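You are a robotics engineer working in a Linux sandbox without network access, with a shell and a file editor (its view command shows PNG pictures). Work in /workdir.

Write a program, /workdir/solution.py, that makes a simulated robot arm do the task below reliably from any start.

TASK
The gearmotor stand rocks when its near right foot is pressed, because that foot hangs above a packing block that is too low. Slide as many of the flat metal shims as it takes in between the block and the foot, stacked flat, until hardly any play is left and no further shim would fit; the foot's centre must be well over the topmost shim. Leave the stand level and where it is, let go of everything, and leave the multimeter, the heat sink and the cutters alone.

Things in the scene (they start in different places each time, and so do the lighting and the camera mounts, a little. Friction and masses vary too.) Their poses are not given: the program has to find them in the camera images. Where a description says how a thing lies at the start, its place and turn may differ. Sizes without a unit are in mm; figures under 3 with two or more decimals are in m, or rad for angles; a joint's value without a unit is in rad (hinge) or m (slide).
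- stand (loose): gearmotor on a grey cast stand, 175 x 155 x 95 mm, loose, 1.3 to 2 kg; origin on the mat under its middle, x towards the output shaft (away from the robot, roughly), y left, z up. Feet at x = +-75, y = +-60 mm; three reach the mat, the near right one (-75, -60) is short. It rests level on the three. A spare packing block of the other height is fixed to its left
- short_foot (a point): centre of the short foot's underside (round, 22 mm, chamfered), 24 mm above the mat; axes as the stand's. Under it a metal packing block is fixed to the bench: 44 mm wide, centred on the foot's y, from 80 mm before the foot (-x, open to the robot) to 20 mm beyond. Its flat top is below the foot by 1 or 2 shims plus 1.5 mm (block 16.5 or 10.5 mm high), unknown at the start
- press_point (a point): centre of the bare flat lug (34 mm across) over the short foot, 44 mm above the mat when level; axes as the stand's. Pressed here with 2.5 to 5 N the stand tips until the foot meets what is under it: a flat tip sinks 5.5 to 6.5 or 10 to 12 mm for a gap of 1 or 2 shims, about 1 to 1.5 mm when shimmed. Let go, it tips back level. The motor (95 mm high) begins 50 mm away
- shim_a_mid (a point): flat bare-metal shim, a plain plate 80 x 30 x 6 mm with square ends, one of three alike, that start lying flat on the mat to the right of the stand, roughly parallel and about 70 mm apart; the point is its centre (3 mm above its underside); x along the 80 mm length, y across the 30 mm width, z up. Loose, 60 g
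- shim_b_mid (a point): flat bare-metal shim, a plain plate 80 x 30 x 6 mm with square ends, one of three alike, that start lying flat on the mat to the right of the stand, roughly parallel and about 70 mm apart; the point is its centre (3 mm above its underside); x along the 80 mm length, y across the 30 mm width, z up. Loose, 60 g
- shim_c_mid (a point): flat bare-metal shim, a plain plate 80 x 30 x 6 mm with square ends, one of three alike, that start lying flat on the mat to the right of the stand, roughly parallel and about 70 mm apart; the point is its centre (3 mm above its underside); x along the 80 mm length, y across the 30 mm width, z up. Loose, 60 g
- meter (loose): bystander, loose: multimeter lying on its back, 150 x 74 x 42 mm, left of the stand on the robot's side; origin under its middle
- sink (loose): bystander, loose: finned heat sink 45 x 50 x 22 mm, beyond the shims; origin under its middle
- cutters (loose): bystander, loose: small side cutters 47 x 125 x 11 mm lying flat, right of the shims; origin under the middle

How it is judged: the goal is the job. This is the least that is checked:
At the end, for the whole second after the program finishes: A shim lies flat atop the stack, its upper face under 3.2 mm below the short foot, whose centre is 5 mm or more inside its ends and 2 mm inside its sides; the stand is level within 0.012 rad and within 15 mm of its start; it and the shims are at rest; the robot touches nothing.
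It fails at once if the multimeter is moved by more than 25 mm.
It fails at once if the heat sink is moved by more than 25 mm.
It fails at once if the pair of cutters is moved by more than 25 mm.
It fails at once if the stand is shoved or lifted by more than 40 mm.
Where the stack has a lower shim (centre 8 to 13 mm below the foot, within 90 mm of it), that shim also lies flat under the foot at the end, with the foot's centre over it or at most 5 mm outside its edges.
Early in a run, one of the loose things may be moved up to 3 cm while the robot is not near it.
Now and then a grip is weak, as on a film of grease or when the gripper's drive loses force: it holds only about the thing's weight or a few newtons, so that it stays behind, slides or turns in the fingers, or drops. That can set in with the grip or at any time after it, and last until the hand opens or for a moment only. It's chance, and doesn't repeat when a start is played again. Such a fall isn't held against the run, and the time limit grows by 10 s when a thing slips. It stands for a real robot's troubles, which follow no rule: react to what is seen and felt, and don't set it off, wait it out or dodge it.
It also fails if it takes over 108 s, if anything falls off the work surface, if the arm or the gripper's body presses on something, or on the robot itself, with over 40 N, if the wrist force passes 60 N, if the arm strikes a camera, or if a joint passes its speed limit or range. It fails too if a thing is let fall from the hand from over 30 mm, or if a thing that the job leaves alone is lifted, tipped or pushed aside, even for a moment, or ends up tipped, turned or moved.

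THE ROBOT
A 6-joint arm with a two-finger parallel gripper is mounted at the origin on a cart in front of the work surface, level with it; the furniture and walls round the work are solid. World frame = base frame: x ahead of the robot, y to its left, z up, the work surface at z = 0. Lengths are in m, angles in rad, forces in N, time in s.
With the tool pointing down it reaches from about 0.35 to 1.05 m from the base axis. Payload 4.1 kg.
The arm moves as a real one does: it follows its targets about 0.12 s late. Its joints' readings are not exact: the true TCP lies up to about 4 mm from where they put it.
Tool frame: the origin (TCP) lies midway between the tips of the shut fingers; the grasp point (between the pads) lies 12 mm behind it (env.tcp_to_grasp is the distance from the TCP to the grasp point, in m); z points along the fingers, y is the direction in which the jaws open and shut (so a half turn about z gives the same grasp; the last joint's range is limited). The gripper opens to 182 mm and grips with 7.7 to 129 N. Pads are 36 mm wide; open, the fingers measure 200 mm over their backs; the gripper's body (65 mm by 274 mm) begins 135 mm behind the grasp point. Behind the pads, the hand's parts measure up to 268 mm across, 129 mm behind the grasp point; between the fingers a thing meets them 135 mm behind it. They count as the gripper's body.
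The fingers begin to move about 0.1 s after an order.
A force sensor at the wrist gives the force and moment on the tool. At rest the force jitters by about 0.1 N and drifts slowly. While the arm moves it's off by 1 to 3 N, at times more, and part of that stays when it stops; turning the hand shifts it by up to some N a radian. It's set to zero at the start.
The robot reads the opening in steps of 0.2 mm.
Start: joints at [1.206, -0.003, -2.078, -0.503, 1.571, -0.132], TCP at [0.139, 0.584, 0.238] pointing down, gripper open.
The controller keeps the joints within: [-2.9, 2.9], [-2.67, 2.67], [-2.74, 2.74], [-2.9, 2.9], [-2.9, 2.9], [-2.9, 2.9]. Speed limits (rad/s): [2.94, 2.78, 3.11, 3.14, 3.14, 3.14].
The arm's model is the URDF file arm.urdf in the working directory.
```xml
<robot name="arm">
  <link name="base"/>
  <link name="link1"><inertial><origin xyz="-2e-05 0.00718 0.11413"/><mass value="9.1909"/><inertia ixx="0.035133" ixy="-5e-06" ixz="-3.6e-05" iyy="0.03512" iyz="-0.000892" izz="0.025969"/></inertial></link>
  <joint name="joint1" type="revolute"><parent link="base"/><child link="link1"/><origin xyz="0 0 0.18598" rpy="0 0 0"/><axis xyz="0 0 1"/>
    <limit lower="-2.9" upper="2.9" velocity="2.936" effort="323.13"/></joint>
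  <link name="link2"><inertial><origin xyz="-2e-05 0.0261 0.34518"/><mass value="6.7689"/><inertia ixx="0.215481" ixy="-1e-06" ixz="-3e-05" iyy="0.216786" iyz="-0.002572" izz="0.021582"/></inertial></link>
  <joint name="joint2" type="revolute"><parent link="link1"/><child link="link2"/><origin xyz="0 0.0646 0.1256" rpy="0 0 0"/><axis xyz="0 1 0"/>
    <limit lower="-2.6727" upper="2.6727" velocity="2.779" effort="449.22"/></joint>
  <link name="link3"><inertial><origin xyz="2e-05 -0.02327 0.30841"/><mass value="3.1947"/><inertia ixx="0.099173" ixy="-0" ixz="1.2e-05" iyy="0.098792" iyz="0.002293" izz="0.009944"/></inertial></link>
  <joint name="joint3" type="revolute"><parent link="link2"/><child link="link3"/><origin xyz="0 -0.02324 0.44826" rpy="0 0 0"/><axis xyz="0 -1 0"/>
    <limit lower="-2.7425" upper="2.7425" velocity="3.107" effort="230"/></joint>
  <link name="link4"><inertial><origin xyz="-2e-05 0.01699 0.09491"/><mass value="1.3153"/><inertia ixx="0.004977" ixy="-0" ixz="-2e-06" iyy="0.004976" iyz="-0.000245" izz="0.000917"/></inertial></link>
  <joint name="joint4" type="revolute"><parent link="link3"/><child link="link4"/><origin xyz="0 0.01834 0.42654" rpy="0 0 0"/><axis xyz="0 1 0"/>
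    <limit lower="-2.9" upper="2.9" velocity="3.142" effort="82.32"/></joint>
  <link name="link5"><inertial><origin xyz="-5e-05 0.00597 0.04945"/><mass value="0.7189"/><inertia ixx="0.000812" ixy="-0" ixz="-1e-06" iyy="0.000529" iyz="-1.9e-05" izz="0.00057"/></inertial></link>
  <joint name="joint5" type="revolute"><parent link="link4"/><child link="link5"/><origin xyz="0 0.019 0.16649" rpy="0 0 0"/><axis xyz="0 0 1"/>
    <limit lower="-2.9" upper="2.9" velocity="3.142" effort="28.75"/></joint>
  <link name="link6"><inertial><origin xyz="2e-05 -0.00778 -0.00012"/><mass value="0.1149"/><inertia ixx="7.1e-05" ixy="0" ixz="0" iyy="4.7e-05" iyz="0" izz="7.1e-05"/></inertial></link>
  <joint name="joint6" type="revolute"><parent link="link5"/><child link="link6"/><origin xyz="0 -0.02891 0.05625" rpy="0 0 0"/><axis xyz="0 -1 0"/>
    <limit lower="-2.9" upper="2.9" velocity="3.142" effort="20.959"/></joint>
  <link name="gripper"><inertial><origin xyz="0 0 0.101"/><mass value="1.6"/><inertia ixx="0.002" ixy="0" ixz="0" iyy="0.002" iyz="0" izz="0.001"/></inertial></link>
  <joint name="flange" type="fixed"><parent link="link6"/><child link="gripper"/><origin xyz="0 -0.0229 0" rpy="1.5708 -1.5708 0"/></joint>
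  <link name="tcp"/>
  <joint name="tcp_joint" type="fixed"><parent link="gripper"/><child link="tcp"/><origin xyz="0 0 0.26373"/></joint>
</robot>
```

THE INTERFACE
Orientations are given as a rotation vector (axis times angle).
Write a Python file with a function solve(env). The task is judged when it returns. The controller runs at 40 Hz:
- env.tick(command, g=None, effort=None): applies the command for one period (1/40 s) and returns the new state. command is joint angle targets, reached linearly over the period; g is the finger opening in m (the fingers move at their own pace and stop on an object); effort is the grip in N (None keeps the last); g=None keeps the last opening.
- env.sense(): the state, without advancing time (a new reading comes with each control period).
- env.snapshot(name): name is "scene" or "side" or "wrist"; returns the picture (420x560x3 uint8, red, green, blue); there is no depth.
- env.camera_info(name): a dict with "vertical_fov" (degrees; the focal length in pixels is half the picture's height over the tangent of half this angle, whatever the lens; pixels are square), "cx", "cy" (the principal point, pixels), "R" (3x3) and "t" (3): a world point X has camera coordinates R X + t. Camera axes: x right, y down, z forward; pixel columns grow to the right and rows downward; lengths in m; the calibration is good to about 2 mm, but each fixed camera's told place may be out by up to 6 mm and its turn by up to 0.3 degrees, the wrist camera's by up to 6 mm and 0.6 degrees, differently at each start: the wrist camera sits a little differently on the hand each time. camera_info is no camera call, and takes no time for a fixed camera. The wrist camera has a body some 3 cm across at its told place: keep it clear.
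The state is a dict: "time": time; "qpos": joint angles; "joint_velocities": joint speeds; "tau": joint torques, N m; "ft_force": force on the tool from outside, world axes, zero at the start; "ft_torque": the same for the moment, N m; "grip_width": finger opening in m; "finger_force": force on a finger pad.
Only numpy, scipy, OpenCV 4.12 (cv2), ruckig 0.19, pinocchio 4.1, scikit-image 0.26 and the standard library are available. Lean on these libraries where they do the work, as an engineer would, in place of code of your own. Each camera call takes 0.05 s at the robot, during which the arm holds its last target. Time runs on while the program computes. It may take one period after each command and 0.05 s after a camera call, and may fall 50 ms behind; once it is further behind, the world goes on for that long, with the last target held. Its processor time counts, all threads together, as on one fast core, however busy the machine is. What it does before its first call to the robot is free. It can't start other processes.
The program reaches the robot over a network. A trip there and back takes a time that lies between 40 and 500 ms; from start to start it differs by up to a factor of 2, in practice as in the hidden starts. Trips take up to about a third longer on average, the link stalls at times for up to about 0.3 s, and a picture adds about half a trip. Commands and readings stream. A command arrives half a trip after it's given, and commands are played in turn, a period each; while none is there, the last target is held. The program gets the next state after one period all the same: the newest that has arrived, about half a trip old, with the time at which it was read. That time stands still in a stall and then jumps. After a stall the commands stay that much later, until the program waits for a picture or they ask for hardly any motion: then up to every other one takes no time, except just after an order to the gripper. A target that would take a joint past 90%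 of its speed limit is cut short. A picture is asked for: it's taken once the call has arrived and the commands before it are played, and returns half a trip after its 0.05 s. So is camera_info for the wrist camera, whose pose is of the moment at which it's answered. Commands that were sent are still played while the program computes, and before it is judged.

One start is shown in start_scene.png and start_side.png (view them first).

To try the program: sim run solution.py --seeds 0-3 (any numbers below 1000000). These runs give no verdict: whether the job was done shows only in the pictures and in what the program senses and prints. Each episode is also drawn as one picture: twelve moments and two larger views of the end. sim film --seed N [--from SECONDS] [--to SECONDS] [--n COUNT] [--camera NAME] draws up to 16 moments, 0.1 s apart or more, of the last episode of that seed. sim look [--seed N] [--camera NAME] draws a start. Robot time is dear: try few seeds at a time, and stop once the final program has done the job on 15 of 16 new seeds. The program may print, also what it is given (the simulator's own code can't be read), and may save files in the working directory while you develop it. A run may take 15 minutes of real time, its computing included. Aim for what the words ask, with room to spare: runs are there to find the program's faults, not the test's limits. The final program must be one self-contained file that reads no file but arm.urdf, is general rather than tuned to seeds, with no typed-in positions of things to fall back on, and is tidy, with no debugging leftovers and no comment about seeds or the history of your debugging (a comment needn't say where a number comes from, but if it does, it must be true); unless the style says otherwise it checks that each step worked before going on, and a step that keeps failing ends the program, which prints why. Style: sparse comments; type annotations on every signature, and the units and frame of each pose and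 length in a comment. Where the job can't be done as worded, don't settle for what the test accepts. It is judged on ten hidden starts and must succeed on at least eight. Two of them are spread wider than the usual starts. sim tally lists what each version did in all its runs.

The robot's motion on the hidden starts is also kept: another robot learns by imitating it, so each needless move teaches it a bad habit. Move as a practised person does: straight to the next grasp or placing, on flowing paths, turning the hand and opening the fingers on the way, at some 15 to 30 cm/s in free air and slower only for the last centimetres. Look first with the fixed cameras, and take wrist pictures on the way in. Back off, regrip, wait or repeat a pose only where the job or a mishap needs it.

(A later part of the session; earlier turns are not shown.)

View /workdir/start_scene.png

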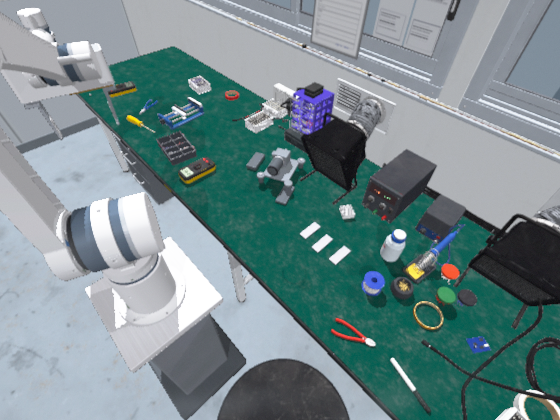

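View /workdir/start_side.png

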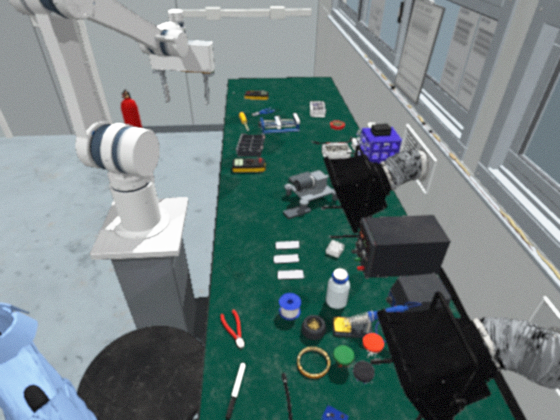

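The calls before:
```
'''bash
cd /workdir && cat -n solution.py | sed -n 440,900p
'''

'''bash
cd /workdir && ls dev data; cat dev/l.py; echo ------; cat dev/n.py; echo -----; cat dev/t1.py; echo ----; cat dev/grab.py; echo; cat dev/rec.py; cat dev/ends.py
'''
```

```text
   440	
   441	
   442	class Eyes:
   443	    """The three cameras, and what they find."""
   444	
   445	    def __init__(self, env: Any, arm: Arm) -> None:
   446	        self.env, self.arm = env, arm
   447	        self.info = env.camera_info("wrist")
   448	        self.told = np.linalg.inv(arm.forward(arm.q)) @ self.camera_frame(self.info)  # camera in the tool frame
   449	        self.shift, self.shift_quality = np.zeros(3), 0.4  # correction of the camera's place, tool frame
   450	        self.mat_level = 0.0  # world z at which the wrist camera sees the mat
   451	
   452	    @staticmethod
   453	    def camera_frame(info: dict) -> Array:
   454	        """Camera frame in the world, 4x4."""
   455	        return np.linalg.inv(np.r_[np.c_[info["R"], info["t"]], [[0.0, 0.0, 0.0, 1.0]]])
   456	
   457	    def fixed(self) -> list[View]:
   458	        infos = {name: self.env.camera_info(name) for name in ("scene", "side")}
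   459	        return [View(self.env.snapshot(name), info, self.camera_frame(info)) for name, info in infos.items()]
   460	
   461	    def wrist(self) -> View:
   462	        """A wrist picture without the hand, in a world whose z is 0 on the mat as seen."""
   463	        self.arm.wait(0.075)
   464	        view = View(self.env.snapshot("wrist"), self.info, self.told.copy())
   465	        state = self.arm.state = self.env.sense()
   466	        half = state["grip_width"] / 2
   467	        body = 240 + int(np.argmax(view.metal[240:].mean(axis=1) > 0.9))  # first row of the gripper's body
   468	        if half > LOOK_OPENING / 2 - 0.002:
   469	            self.calibrate(view, half)
   470	        view.camera[:3, 3] += self.shift
   471	        for side in (-1, 1):  # the fingers, tool frame
   472	            view.hide(np.array([[x, side * (half + y), z] for x in (-0.020, 0.020) for y, z in
   473	                                ((-0.002, 0.0), (0.011, 0.0), (-0.002, -0.13), (0.017, -0.13))]),
   474	                      view.metal, view.red, view.light)
   475	        for feature in (view.metal, view.red, view.light):
   476	            feature[body - 2:] = np.nan
   477	        view.camera = self.arm.forward(state["qpos"]) @ view.camera
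   478	        view.camera[2, 3] -= self.mat_level
   479	        return view
   480	
   481	    def calibrate(self, view: View, half: float) -> None:
   482	        """Corrects the wrist camera's place from where it sees the fingertips, at tool y = +-`half`."""
   483	        tips = (edges([(PAD_HALF, half + 0.004), (PAD_HALF, half + 0.008)], 0.0, 0.0, 0.0005)
   484	                + edges([(-0.014, half), (0.014, half)], 0.0, 0.0, 0.0035))
   485	        points, normals = (np.r_[v, v * [1, -1, 1]] for v in (tips.points, tips.normals))
   486	        grid = np.mgrid[-0.011:0.0111:0.001, -0.011:0.0111:0.001, 0:1].reshape(3, -1).T
   487	        scores = view.contrast(view.metal, (points - grid[:, None]).reshape(-1, 3), np.tile(normals, (len(grid), 1)),
   488	                               [0.0007, 0.0018]).reshape(len(grid), -1).mean(axis=1)
   489	        if scores.max() > self.shift_quality:
   490	            self.shift, self.shift_quality = grid[scores.argmax()], scores.max()
   491	
   492	
   493	def survey(views: Sequence[View], outline: Outline, turns: Array, least: float, count: int) -> list[Array]:
   494	    """Places of a thing on the bench before the robot, from the fixed cameras."""
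   495	    around, half, cell = np.array([0.58, 0.0, 0.0]), (0.28, 0.48), 0.005  # the area searched, world frame
   496	    scores = np.mean([search(view, view.metal, outline, around, half, turns, cell) for view in views], axis=0)
   497	    return [np.mean([refine(view, view.metal, outline, place, 0.006) for view in views], axis=0)
   498	            for place in peaks(scores, around, turns, cell, least, count)]
   499	
   500	
   501	def stack_end(view: View, foot: Array, top: float) -> float | None:
   502	    """x (foot frame) to which shims `top` above the mat reach back along the block; None if none is there.
   503	
   504	    It follows their side edges, which a shadow across the block does not mimic as it does an end.
   505	    """
   506	    x = np.arange(-0.028, -0.115, -0.001)
   507	    evidence = []
   508	    for middle in np.arange(-0.004, 0.0041, 0.001):
   509	        sides = [view.contrast(view.light, placed(np.c_[x, np.full_like(x, middle + side * SHIM_WIDTH / 2),
   510	                                                        np.full_like(x, top)], foot),
   511	                               placed(np.array([0.0, side, 0.0]), foot * [0, 0, 1]), [0.0015, 0.0022])
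   512	                 for side in (-1, 1)]
   513	        evidence.append(np.cumsum(np.clip(sides, 0.0, 1.0).mean(axis=0) - 0.42))
   514	    best = max(evidence, key=np.max)
   515	    return float(x[best.argmax()]) if best.max() > 3.0 else None
   516	
   517	
   518	def find_stray(view: View, foot: Array, top: float, end: float) -> Array | None:
   519	    """Place of a shim that has fallen on or beside the block, other than the stack's own.
   520	
   521	    The stack is `top` above the mat and reaches back to x = `end`, foot frame.
   522	    """
   523	    for corners, z in ((box(-LUG_RADIUS, 0.15, 0.08), LUG_HEIGHT), (box(end - 0.003, 0.0, BLOCK_SIDE), top)):
   524	        view.hide(placed(np.c_[corners, np.full(5, z)], foot), view.light)
   525	    around, turns, cell = shifted(foot, -0.06, -0.02), np.arange(-0.8, 0.81, 0.05), 0.002
   526	    corners = box(-SHIM_LENGTH / 2, SHIM_LENGTH / 2, SHIM_WIDTH / 2)
   527	    right, front, left, rear = (
   528	        search(view, view.light, edges(corners[i:i + 2], top + SHIM_THICKNESS, top, 0.005), around,
   529	               (0.05, 0.05), turns, cell) for i in range(4))
   530	    sides = np.minimum(left, right)
   531	    found = peaks(np.where(sides > 0.2, sides + 0.2 * (front + rear), 0.0), around, turns, cell, 0.3, 1)
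   532	    return refine(view, view.light, shim_outline(0.002, top), found[0], 0.002) if found else None
   533	
   534	
   535	# ---------------------------------------------------------------- the job
   536	
   537	@dataclass
   538	class Hold:
   539	    """How a shim sits in the fingers."""
   540	    z: float  # world z of the fingertips when it was gripped
   541	    under: float  # height above the mat of what it lay on
   542	    lean: float  # the hand's lean at which it is level
   543	    reach: float  # from the TCP to its front end
   544	
   545	
   546	class Job:
   547	    def __init__(self, env: Any) -> None:
   548	        self.arm = Arm(env)
   549	        self.eyes = Eyes(env, self.arm)
   550	        self.mat, self.mat_felt = 0.0, False  # world z of the fingertips on the mat
   551	        self.block, self.block_felt = BLOCK_HEIGHTS[1], False  # its height above the mat
   552	        self.block_doubted = False
   553	        self.slid_in = False  # a shim has been let go under the foot, but not yet seen there
   554	        self.seated, self.stack_end = 0, 0.0  # shims in place, and x of their near end in the foot frame
   555	        self.stray: Array | None = None  # place of a shim that lies on the block but is not seated
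   556	        self.hold = Hold(0.0, 0.0, 0.0, REACH)
   557	        views = self.eyes.fixed()
   558	        stands = survey(views, stand_outline(), np.arange(-1.2, 1.21, 0.1), 0.3, 1)
   559	        if not stands:
   560	            raise GiveUp("the stand is not to be seen")
   561	        self.foot = stands[0]  # place of the short foot
   562	        self.shims = self.shims_on_mat(views)  # places of the loose shims
   563	
   564	    def shims_on_mat(self, views: Sequence[View]) -> list[Array]:
   565	        found = survey(views, shim_outline(0.01), np.arange(-1.5, 1.6, 0.15), 0.55, 6)
   566	        return [place for place in found if self.on_open_mat(place)][:3 - self.seated]
   567	
   568	    def on_open_mat(self, place: Array) -> bool:
   569	        """Whether a place is right of the stand or before the block, as a loose shim's is."""
   570	        x, y, _ = relative(place, self.foot)
   571	        return y < -0.035 or (x < BLOCK_NEAR - 0.035 and y < 0.08)
   572	
   573	    def stack(self) -> float:
   574	        """Height of the stack's top above the mat."""
   575	        return BLOCK_HEIGHTS[np.abs(BLOCK_HEIGHTS - self.block).argmin()] + self.seated * SHIM_THICKNESS
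   576	
   577	    def room_for(self, count: int) -> bool:
   578	        return self.stack() + count * SHIM_THICKNESS < FOOT_HEIGHT
   579	
   580	    def distance(self, place: Array) -> float:
   581	        """From a place to the open end of the block."""
   582	        return float(np.linalg.norm((place - shifted(self.foot, -0.06))[:2]))
   583	
   584	    def grasp_place(self, shim: Array) -> Array:
   585	        """TCP place for a shim, whose front end is the one that will go under the foot."""
   586	        yaw = self.foot[2] + wrap(shim[2] - self.foot[2], np.pi)
   587	        return shifted(np.r_[shim[:2], yaw], SHIM_LENGTH / 2 - REACH)
   588	
   589	    def grasp_lean(self, grasp: Array) -> float:
   590	        """A lean that suits both this TCP place and the block, so that the shim stays level."""
   591	        return self.arm.lean_for(grasp, shifted(self.foot, ASIDE[0] - REACH))
   592	
   593	    def front(self) -> float:
   594	        """x of the held shim's front end, foot frame."""
   595	        return relative(self.arm.pose[[0, 1, 3]], self.foot)[0] + self.hold.reach
   596	
   597	    def on_axis(self, front: float, z: float) -> Array:
   598	        """Hand pose at world z with the shim on the block's axis, its front end at x = `front` (foot frame)."""
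   599	        return hand(shifted(self.foot, front - self.hold.reach), z, self.hold.lean)
   600	
   601	    def aside(self, z: float) -> Array:
   602	        """Hand pose at world z with the shim beside the block."""
   603	        place = shifted(self.foot, ASIDE[0] - REACH, ASIDE[1])
   604	        return hand(place, z, max(self.hold.lean, self.arm.lean_for(place)))
   605	
   606	    def hover(self, place: Array, lean: float) -> View:
   607	        """Takes the open hand over a place, and a picture there."""
   608	        arm, legs = self.arm, []
   609	        if arm.pose[2] > PASS_HEIGHT:  # coming from the start: stay high until past the motor
   610	            over = self.foot[:2] * np.linalg.norm(place[:2]) / np.linalg.norm(self.foot[:2])
   611	            legs.append((hand(np.r_[over, place[2] + 0.3], PASS_HEIGHT, lean), 0.3))
   612	        elif arm.pose[2] < HOVER_HEIGHT - 0.015:
   613	            legs.append((arm.at(HOVER_HEIGHT - 0.005), 0.12))
   614	        arm.opening = LOOK_OPENING
   615	        arm.move(*legs, (hand(place, HOVER_HEIGHT, max(lean, arm.lean_for(place))), 0.28), blend=0.55)
   616	        return self.eyes.wrist()
   617	
   618	    def free_shim(self, view: View, around: Array) -> Array:
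   619	        """Of the shims in the picture, the one nearest the block that has room for the fingers."""
   620	        turns, cell = np.arange(-1.5, 1.6, 0.1), 0.003
   621	        scores = search(view, view.metal, shim_outline(0.01), around, (0.06, 0.12), turns, cell)
   622	        seen = sorted((refine(view, view.metal, shim_outline(0.004), place, cell)
   623	                       for place in peaks(scores, around, turns, cell, 0.55, 3)), key=self.distance)
   624	        beside = np.mgrid[-0.02:0.021:0.004, 0.020:0.036:0.003, 0:1].reshape(3, -1).T  # TCP place's frame
   625	        beside = np.r_[beside, beside * [1, -1, 1]]
   626	        for i, shim in enumerate(seen):
   627	            crowded = (view.sample(view.metal, placed(beside, self.grasp_place(shim))[None]) > 0.9).mean() > 0.08
   628	            if not crowded and self.on_open_mat(shim):
   629	                self.shims = seen[i + 1:] + [p for p in self.shims
   630	                                             if all(np.linalg.norm(p[:2] - q[:2]) > 0.04 for q in seen)]
   631	                return shim
   632	        raise Mishap("no shim lies free here")
   633	
   634	    def look_for_shim(self) -> Array:
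   635	        """Hovers over the loose shim nearest the block: its exact place."""
   636	        self.shims = sorted(self.shims or self.shims_on_mat(self.eyes.fixed()), key=self.distance)
   637	        if not self.shims:
   638	            raise GiveUp("no loose shim is to be seen")
   639	        shim = self.shims.pop(0)
   640	        for _ in range(2):  # a second look only if it lay elsewhere, partly hidden by the hand
   641	            grasp = self.grasp_place(shim)
   642	            view = self.hover(shifted(grasp, -0.008), self.grasp_lean(grasp))
   643	            shim = self.free_shim(view, shifted(grasp, 0.025))
   644	            x, y, yaw = relative(self.grasp_place(shim), grasp)
   645	            if x > -0.013 and abs(y) < 0.015 and abs(yaw) < 0.3:
   646	                break
   647	        shim, rise = gauge(view, shim_outline(0.002), shim)
   648	        if not self.mat_felt:
   649	            self.eyes.mat_level += rise
   650	        return shim
   651	
   652	    def reach_down(self, grasp: Array, near: float, lowest: float) -> float | None:
   653	        """Lowers the open fingers round a shim, feeling from world z `near` on: z of what they meet."""
   654	        start, lean = shifted(grasp, DRIFT * min(near - lowest, 0.003)), self.grasp_lean(grasp)
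   655	        self.arm.opening = GRASP_OPENING
   656	        return self.arm.touch_down((hand(start, near + 0.020, lean), 0.15), (hand(start, near + 0.004, lean), 0.08),
   657	                                   (hand(start, near, lean), 0.02), lowest=lowest)
   658	
   659	    def take(self, grasp: Array, under: float) -> None:
   660	        """Grips the shim whose usual TCP place is `grasp`, and which lies `under` above the mat."""
   661	        z = self.arm.grip()
   662	        self.hold = Hold(z, under, self.arm.pose[4], REACH - relative(self.arm.place(), grasp)[0])
   663	
   664	    def pick_from_mat(self) -> None:
   665	        grasp = self.grasp_place(self.look_for_shim())
   666	        if self.mat_felt:
   667	            self.reach_down(grasp, self.mat + 0.002, self.mat + EASE)
   668	        elif (z := self.reach_down(grasp, 0.0045, -0.007)) is None:
   669	            raise GiveUp("the fingertips do not feel the mat")
   670	        else:
   671	            self.mat = z
   672	        self.mat_felt = False  # to be felt anew if the grip fails
   673	        self.take(grasp, 0.0)
   674	        self.mat_felt = True
   675	
   676	    def pick_from_block(self) -> None:
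   677	        shim, self.stray = self.stray, None
   678	        grasp, top, back = self.grasp_place(shim), self.stack(), 0.0
   679	        if self.seated and relative(shim, self.foot)[0] < self.stack_end:  # tipped off the lower shim
   680	            top, back = top - SHIM_THICKNESS, 0.006
   681	        lowest = top if self.block_felt else BLOCK_HEIGHTS[0]
   682	        z = self.reach_down(shifted(grasp, -back), self.mat + top + 0.003, self.mat + lowest + EASE)
   683	        self.take(grasp, lowest if z is None else z - self.mat)
   684	
   685	    def carry(self) -> None:
   686	        """Brings the shim beside the block, and looks at both."""
   687	        arm, hold = self.arm, self.hold
   688	        z = hold.z - hold.under + CARRY_HEIGHT + hold.under / 2
   689	        if hold.under and self.front() > LANDING:  # taken from the block: draw it clear of the lug first
   690	            arm.move((hand(shifted(arm.place(), ASIDE[0] - self.front()), arm.pose[2] + FLOAT, hold.lean), 0.03))
   691	        arm.move((arm.at(z), 0.12), (self.aside(z), 0.25))
   692	        view, turns, cell = self.eyes.wrist(), np.arange(-0.15, 0.16, 0.05), 0.002
   693	        scores = search(view, view.metal, block_outline(0.008), self.foot, (0.04, 0.036), turns, cell)
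   694	        found = peaks(scores, self.foot, turns, cell, 0.35, 1)
   695	        if not found:
   696	            raise Mishap("the block is not to be seen")
   697	        foot = refine(view, view.metal, block_outline(0.004), found[0], cell)
   698	        self.foot, rise = gauge(view, block_outline(0.002), foot)
   699	        if not self.block_felt:  # if in doubt the higher, which is the safe one to come down on
   700	            self.block = BLOCK_HEIGHTS[int(BLOCK_HEIGHTS.mean() + rise > BLOCK_HEIGHTS[0] + 0.001)]
   701	        self.check_hold(view)
   702	
   703	    def check_hold(self, view: View) -> None:
   704	        """Measures how far the shim reaches out of the fingers, and that it has not turned in them."""
   705	        hold, half = self.hold, SHIM_WIDTH / 2
   706	        outline = edges([(-0.030, -half), (0.0, -half), (0.0, half), (-0.030, half)], 0.0, 0.0, 0.0015)
   707	        tool = self.arm.forward(self.arm.state["qpos"])
   708	        turn = tool[:3, :3] @ Rotation.from_euler("YX", [hold.lean, np.pi]).as_matrix().T
   709	        top = hold.under + SHIM_THICKNESS + self.eyes.mat_level - hold.z - PAD_HALF * np.sin(hold.lean)  # over the TCP
   710	        origin = tool[:3, 3] - [0.0, 0.0, self.eyes.mat_level]
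   711	
   712	        def model(p: Array) -> tuple[Array, Array]:  # p: reach, sideways shift, droop, yaw
   713	            points = placed(outline.points + [p[0], p[1], 0.0], np.array([0.0, 0.0, p[3]]), p[2]) + [0.0, 0.0, top]
   714	            return points @ turn.T + origin, outline.normals @ turn.T
   715	
   716	        start = max((np.array([hold.reach + slip, side, 0.0, 0.0])
   717	                     for slip in np.arange(-0.016, 0.017, 0.002) for side in (-0.002, 0.0, 0.002)),
   718	                    key=lambda p: view.contrast(view.metal, *model(p), [0.001, 0.002, 0.003]).mean()
   719	                    - 3 * abs(p[0] - hold.reach))
   720	        points, normals = model(start)
   721	        if (view.sample(view.metal, (points - 0.004 * normals)[None]) < 0.5).mean() > 0.3:
   722	            raise Mishap("the shim is not to be seen in the fingers")
   723	        reach, _, droop, _ = fit_edges(view, model, start)
   724	        if abs(droop) > 0.12 or not -0.005 < reach - REACH < 0.012:
   725	            raise Mishap("the shim has shifted in the fingers")
   726	        hold.reach = reach
   727	
   728	    def land(self) -> float:
   729	        """Sets the shim down on the stack before the foot: world z of the fingertips there."""
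   730	        base, expected = self.hold.z - self.hold.under, self.block + self.seated * SHIM_THICKNESS
   731	        near = base + expected + 0.002
   732	        lowest = base + (expected - 0.0012 if self.seated else BLOCK_HEIGHTS[0] - 0.003)
   733	        z = self.arm.touch_down((self.on_axis(LANDING - 0.003, near + 0.006), 0.15),
   734	                                (self.on_axis(LANDING, near), 0.025), lowest=lowest)
   735	        if z is None:
   736	            raise Mishap("the shim did not come to bear on the stack")
   737	        felt = z - base
   738	        if self.seated:
   739	            if abs(felt - expected) > 0.0012:
   740	                raise Mishap("the shim met the lower one at the wrong height")
   741	        elif np.abs(BLOCK_HEIGHTS - felt).min() > 0.0015 or (felt - expected > 0.004 and not self.block_doubted):
   742	            self.block_doubted = True
   743	            raise Mishap("the shim met the block at the wrong height")
   744	        else:
   745	            self.block, self.block_felt = felt, True
   746	        return z
   747	
   748	    def depth(self) -> float:
   749	        """x (foot frame) for the next shim's front end: a lower one stays back, to carry the upper one's landing."""
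   750	        return LOWER_DEPTH if self.room_for(2) else TOP_DEPTH
   751	
   752	    def advance(self, *legs: Leg) -> bool:
   753	        """Follows legs along the block; False if something resists."""
   754	        arm = self.arm
   755	        free, ahead = arm.state["ft_force"], np.array([np.cos(self.foot[2]), np.sin(self.foot[2]), 0.0])
   756	        return not arm.move(*legs, blend=0.3, until=lambda: (free - arm.state["ft_force"]) @ ahead > 5.0)
   757	
   758	    def slide(self, z: float) -> None:
   759	        """Floats the shim in under the foot from where it bears (fingertips at world z), and lets go."""
   760	        arm = self.arm
   761	        if not self.advance((self.on_axis(self.front() + 0.003, z + EASE + 0.0005), 0.02),
   762	                            (self.on_axis(-0.014, z + FLOAT), 0.02), (self.on_axis(-0.006, z + FLOAT), 0.02),
   763	                            (self.on_axis(self.depth(), z + FLOAT), 0.045)):
   764	            arm.move((self.on_axis(ASIDE[0], z + FLOAT), 0.04), blend=0.3)
   765	            raise Mishap("the shim caught on the way in")
   766	        arm.wait(0.075)
   767	        arm.release()
   768	        self.slid_in = True
   769	
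   770	    def push_home(self, end: float) -> None:
   771	        """Nudges a shim that stayed behind on the stack by its near end, which is at x = `end` (foot frame)."""
   772	        arm, z = self.arm, self.mat + self.stack() + 0.002
   773	        behind = shifted(self.foot, end - PAD_HALF - 0.004)
   774	        lean, home = arm.lean_for(behind), self.depth() - SHIM_LENGTH - PAD_HALF
   775	        arm.opening = PUSH_OPENING
   776	        if arm.touch_down((hand(behind, z + 0.020, lean), 0.12), (hand(behind, z + 0.006, lean), 0.05),
   777	                          lowest=z) is not None:
   778	            raise Mishap("the fingertips came down on the shim")
   779	        pushed = self.advance((hand(shifted(self.foot, home), z, lean), 0.02))
   780	        arm.move((hand(shifted(arm.pose[[0, 1, 3]], -0.006), z + 0.002, lean), 0.03), blend=0.3)
   781	        arm.opening = GRASP_OPENING
   782	        if not pushed:
   783	            raise Mishap("the shim will not go further in")
   784	
   785	    def is_seated(self, end: float) -> bool:
   786	        """Whether the newest shim is well under the foot, with the stack reaching back to x = `end` (foot frame)."""
   787	        return end > (self.stack_end - 0.0035 if self.seated else FOOT_RADIUS - SHIM_LENGTH - 0.003)
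   788	
   789	    def count_seated(self, end: float) -> None:
   790	        """Counts the newest shim, with the stack reaching back to x = `end` (foot frame)."""
   791	        self.seated, self.stack_end = self.seated + 1, end
   792	        self.slid_in, self.arm.let_go_at = False, None
   793	
   794	    def check_seated(self) -> None:
   795	        """Lifts the hand clear and looks how far in the shim lies."""
   796	        arm = self.arm
   797	        arm.move((arm.at(arm.pose[2] + 0.012), 0.08),
   798	                 (hand(shifted(self.foot, -0.055), HOVER_HEIGHT + 0.005, self.hold.lean), 0.15))
   799	        end = stack_end(self.eyes.wrist(), self.foot, self.stack() + SHIM_THICKNESS)
   800	        if end is None or not self.is_seated(end):
   801	            raise Mishap("the shim stayed behind on the stack")
   802	        self.count_seated(end)
   803	
   804	    def seat_one(self) -> None:
   805	        if self.stray is None:
   806	            self.pick_from_mat()
   807	        else:
   808	            self.pick_from_block()
   809	        self.carry()
   810	        self.slide(self.land())
   811	        self.check_seated()
   812	
   813	    def lay_aside(self) -> None:
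   814	        arm = self.arm
   815	        z = max(self.mat + CARRY_HEIGHT, arm.pose[2])
   816	        arm.move((arm.at(z), 0.08), (self.aside(z), 0.15))
   817	        arm.effort = 10.0  # so that the mat turns the shim flat
   818	        arm.touch_down((self.aside(self.mat + 0.006), 0.05), lowest=self.mat + 0.003)
   819	        arm.release()
   820	
   821	    def recover(self) -> None:
   822	        """Empties the hand and finds out where the shim has got to."""
   823	        arm = self.arm
   824	        if arm.holding:
   825	            self.lay_aside()
   826	        if arm.let_go_at is None:
   827	            return
   828	        shim = shifted(arm.let_go_at, REACH - SHIM_LENGTH / 2)
   829	        if self.distance(shim) < 0.055:
   830	            view = self.hover(shifted(self.foot, -0.095), 0.0)
   831	            end = stack_end(view, self.foot, self.stack() + SHIM_THICKNESS)
   832	            if self.slid_in and end is not None and end + SHIM_LENGTH > LANDING:
   833	                if self.is_seated(end):
   834	                    self.count_seated(end)
   835	                else:
   836	                    self.push_home(end)
   837	                    self.check_seated()
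   838	                return
   839	            self.slid_in = False
   840	            found = find_stray(view, self.foot, self.stack(), self.stack_end)
   841	            if found is not None and abs(relative(found, self.foot)[1]) < BLOCK_SIDE + 0.012:
   842	                self.stray = found
   843	            shim = shifted(self.foot, -0.06, ASIDE[1]) if found is None else found
   844	        if self.stray is None:
   845	            self.shims.append(shim)
   846	        arm.let_go_at = None
   847	
   848	    def run(self) -> None:
   849	        mishaps, pending = 0, False
   850	        while self.room_for(1):
   851	            try:
   852	                if pending:
   853	                    self.recover()
   854	                else:
   855	                    self.seat_one()
   856	                pending = False
   857	            except Mishap as mishap:
   858	                mishaps, pending = mishaps + 1, True
   859	                print(f"mishap: {mishap}")
   860	                if mishaps > MAX_MISHAPS:
   861	                    raise GiveUp(f"too many mishaps; the last: {mishap}") from mishap
   862	        print(f"{self.seated} shim(s) seated; {(FOOT_HEIGHT - self.stack()) * 1000:.1f} mm of play is left")
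   863	
   864	
   865	def solve(env: Any) -> None:
   866	    cv2.setNumThreads(1)
   867	    try:
   868	        Job(env).run()
   869	    except GiveUp as reason:
   870	        print(f"stopped: {reason}")
```

```text
data:
e1.pkl
e2.pkl
g0.pkl
g1.pkl
g10.pkl
g11.pkl
g12.pkl
g2.pkl
g3.pkl
g4.pkl
g5.pkl
g6.pkl
g7.pkl
g8.pkl
g9.pkl
r_1568.pkl
r_2423.pkl
r_268e.pkl
r_31c5.pkl
r_4e34.pkl
r_4eb7.pkl
r_4ec8.pkl
r_898f.pkl
r_97c2.pkl
r_9c33.pkl
r_a05a.pkl
r_ad57.pkl
r_b68e.pkl
r_b69c.pkl
r_cedf.pkl
r_d0c3.pkl
r_d2a3.pkl
r_d401.pkl
r_debb.pkl
r_e639.pkl
r_eec1.pkl

dev:
a.py
b.py
c.py
e.py
ends.py
exp1.py
exp2.py
f.py
g.py
grab.py
h.py
id.py
id2.py
injA.py
injB.py
k.py
l.py
m1.py
m2.py
mk.sh
mock.py
n.py
rec.py
show.py
t1.py
tab.py
util.py
import sys,glob; sys.path.insert(0,'/workdir')
from util import *
from solution import *
np.set_printoptions(precision=2,suppress=True,linewidth=220)
def alt(im,old):
    r,g,_=cv2.split(cv2.GaussianBlur(im.astype(np.float32),(0,0),.7)+3)
    m=np.minimum(np.clip((r/g-.68)/.18,0,1),np.clip((38-(g-r))/14,0,1)); m[np.isnan(old)]=np.nan; return m
def top(sc,n,cell):
    b=sc.max(0).copy(); r=[]
    for k in range(n):
        i,j=np.unravel_index(b.argmax(),b.shape); r.append(b.max()); cv2.circle(b,(int(j),int(i)),round(.028/cell),0,-1)
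    return np.array(r)
for f in sorted(glob.glob('/workdir/data/r_*.pkl')):
    log,pics=pickle.load(open(f,'rb')); o=''
    for ph in ('look_for_shim','carry'):
        w=[p for p in pics if p['phase']==ph and 'cam' in p][-1]
        v=View(w['im'],w['info'],w['cam']); v.light[np.isnan(w['metal'])]=np.nan
        T=fk(w['s']['qpos']); ar=shifted(np.r_[T[:2,3],np.arctan2(T[1,0],T[0,0])],.033)
        if ph=='carry': o+=' block '+str(np.array([search(v,F,block_outline(.008),w['foot'],(.04,.036),np.arange(-.15,.16,.05),.002).max() for F in (w['metal'],alt(w['im'],w['metal']))]))
        else: o+=' '.join(str(top(search(v,F,shim_outline(.01),ar,(.06,.12),np.arange(-1.5,1.6,.1),.003),4,.003)) for F in (w['metal'],alt(w['im'],w['metal']),v.light))
    print(f[-8:-4],o)
for i in range(12):
    d=pickle.load(open(f'/workdir/data/g{i}.pkl','rb'))
    V=[View(d[c][0],d[c][1],Eyes.camera_frame(d[c][1])) for c in ('scene','side')]
    A=[alt(d[c][0],v.metal) for c,v in zip(('scene','side'),V)]; ar=np.array([.58,0,0]); o=''
    for ol,tu,n in ((shim_outline(.01),np.arange(-1.5,1.6,.15),5),(stand_outline(),np.arange(-1.2,1.21,.1),2)):
        for Fs in ([v.metal for v in V],A,[v.light for v in V])[:3 if n==5 else 2]:
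            o+=str(top(np.mean([search(v,F,ol,ar,(.28,.48),tu,.005) for v,F in zip(V,Fs)],0),n,.005))
    print(i,o)
------
exec(open('l.py').read().split('for f in sorted')[0])
d=pickle.load(open('/workdir/data/g12.pkl','rb'))
V=[View(d[c][0],d[c][1],Eyes.camera_frame(d[c][1])) for c in ('scene','side')]
A=[alt(d[c][0],v.metal) for c,v in zip(('scene','side'),V)]; ar=np.array([.58,0,0])
for Fs in ([v.metal for v in V],A,[v.light for v in V]):
    S=[search(v,F,shim_outline(.01),ar,(.28,.48),np.arange(-1.5,1.6,.15),.005) for v,F in zip(V,Fs)]
    print([top(s,5,.005) for s in S+[np.mean(S,0)]])
save('/workdir/pics/o.png',np.hstack([ortho(*d[c],0.3,0.9,-0.5,0.5,0.005,0.0013) for c in ['scene','side']]))
-----
import sys,time; sys.path.insert(0,'/workdir')
from util import *
from solution import *
np.set_printoptions(precision=3,suppress=True,linewidth=200)
ims=[]
class E:
    def sense(s): return d['s']
import os; os.chdir('/workdir')
for i in range(12):
    d=pickle.load(open(f'/workdir/data/g{i}.pkl','rb')); t=time.process_time()
    V=[View(d[c][0],d[c][1],Eyes.camera_frame(d[c][1])) for c in ('scene','side')]
    st=survey(V,stand_outline(),np.arange(-1.05,1.06,0.1),0.3,1); t1=time.process_time()
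    sh=survey(V,shim_outline(0.01),np.arange(-1.5,1.6,0.15),0.6,3); t2=time.process_time()
    ar=np.array([0.58,0,0])
    out=[]
    for o,tu,n in ((stand_outline(),np.arange(-1.05,1.06,0.1),4),(shim_outline(0.01),np.arange(-1.5,1.6,0.15),5)):
        sc=np.mean([search(v,v.metal,o,ar,(.28,.48),tu,.005) for v in V],0).max(0); r=[]
        for k in range(n):
            a,b=np.unravel_index(sc.argmax(),sc.shape); r.append(sc.max()); cv2.circle(sc,(int(b),int(a)),6,0,-1)
        out.append(np.array(r))
    arm=Arm(E()); f=st[0]
    print(i,f,*out,'%.2f %.2f'%(t1-t,t2-t1),'lean',arm.lean_for(shifted(f,-.08)),arm.lean_for(shifted(f,-.08,-.062)),[arm.lean_for(shifted(s,-.015)) for s in sh], (refine(V[0],V[0].metal,stand_outline(),f,.006)-f))
    im=ortho(*d['scene'],0.3,0.9,-0.5,0.6,0.01,0.0018)
    for o,p in [(stand_outline(),f)]+[(shim_outline(0.01),s) for s in sh]:
        for P in placed(o.points,p): cv2.circle(im,(int((0.6-P[1])/.0018),int((0.9-P[0])/.0018)),1,(255,0,0),-1)
    ims.append(im)
save('/workdir/pics/o3.png',np.vstack([np.hstack(ims[i:i+3]) for i in range(0,12,3)]))
----
import numpy as np, pickle, time, os
def solve(env):
    d={}
    s=env.sense()
    for c in ['scene','side','wrist']:
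        d[c]=(env.snapshot(c),env.camera_info(c))
    d['s']=s
    n=len([f for f in os.listdir('/workdir/data') if f.startswith('g')])
    pickle.dump(d,open(f'/workdir/data/g{n}.pkl','wb'))

import numpy as np, pickle, os, traceback, sys, types
S=types.ModuleType('S'); sys.modules['S']=S
exec(compile(open('/workdir/solution.py').read(),'solution.py','exec'),S.__dict__)
np.set_printoptions(precision=4,suppress=True,linewidth=200)
HOOK=None
def solve(env):
    log=[];pics=[];phase=['']
    ot=S.Arm.tick
    def tick(a,p):
        if HOOK: HOOK(a,phase[0])
        ot(a,p); s=a.state; T=a.forward(s['qpos'])
        log.append((phase[0],np.r_[s['time'],p,T[:2,3],a.height(),s['ft_force'],s['ft_torque'],s['grip_width'],s['finger_force'],s['qpos'],a.q,s['tau']]))
    S.Arm.tick=tick
    def wrap(n):
        f=getattr(S.Job,n)
        def g(j,*a):
            old=phase[0]; phase[0]=n; S.JOB=j
            try: return f(j,*a)
            finally: phase[0]=old
        setattr(S.Job,n,g)
    for n in ['look_for_shim','pick_from_mat','carry','land','slide','check_seated','recover','push_home','pick_from_block']: wrap(n)
    ow=S.Eyes.wrist
    class Env:
        def __getattr__(s,n): return getattr(env,n)
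        def snapshot(s,n):
            im=env.snapshot(n); pics.append(dict(name=n,phase=phase[0],im=im,s=env.sense())); return im
    def wrist(e):
        v=ow(e); pics[-1].update(cam=v.camera.copy(),info=e.info,foot=S.JOB.foot.copy(),metal=v.metal.copy()); return v
    S.Eyes.wrist=wrist
    tag=''.join('%02x'%b for b in os.urandom(2))
    try: S.solve(Env())
    except Exception: print(traceback.format_exc())
    finally:
        print('tag',tag,'t',env.sense()['time']); pickle.dump((log,pics),open(f'/workdir/data/r_{tag}.pkl','wb'))
import sys,cv2,numpy as np
ims=[]
for f in sys.argv[1:]:
    im=cv2.imread(f)[675:1005,100:500].copy(); cv2.putText(im,f.split('_')[-1],(5,20),0,.6,(0,255,255),2); ims.append(im)
while len(ims)%4: ims.append(ims[0]*0)
cv2.imwrite('/workdir/pics/ends.png',np.vstack([np.hstack(ims[i:i+4]) for i in range(0,len(ims),4)]))
```

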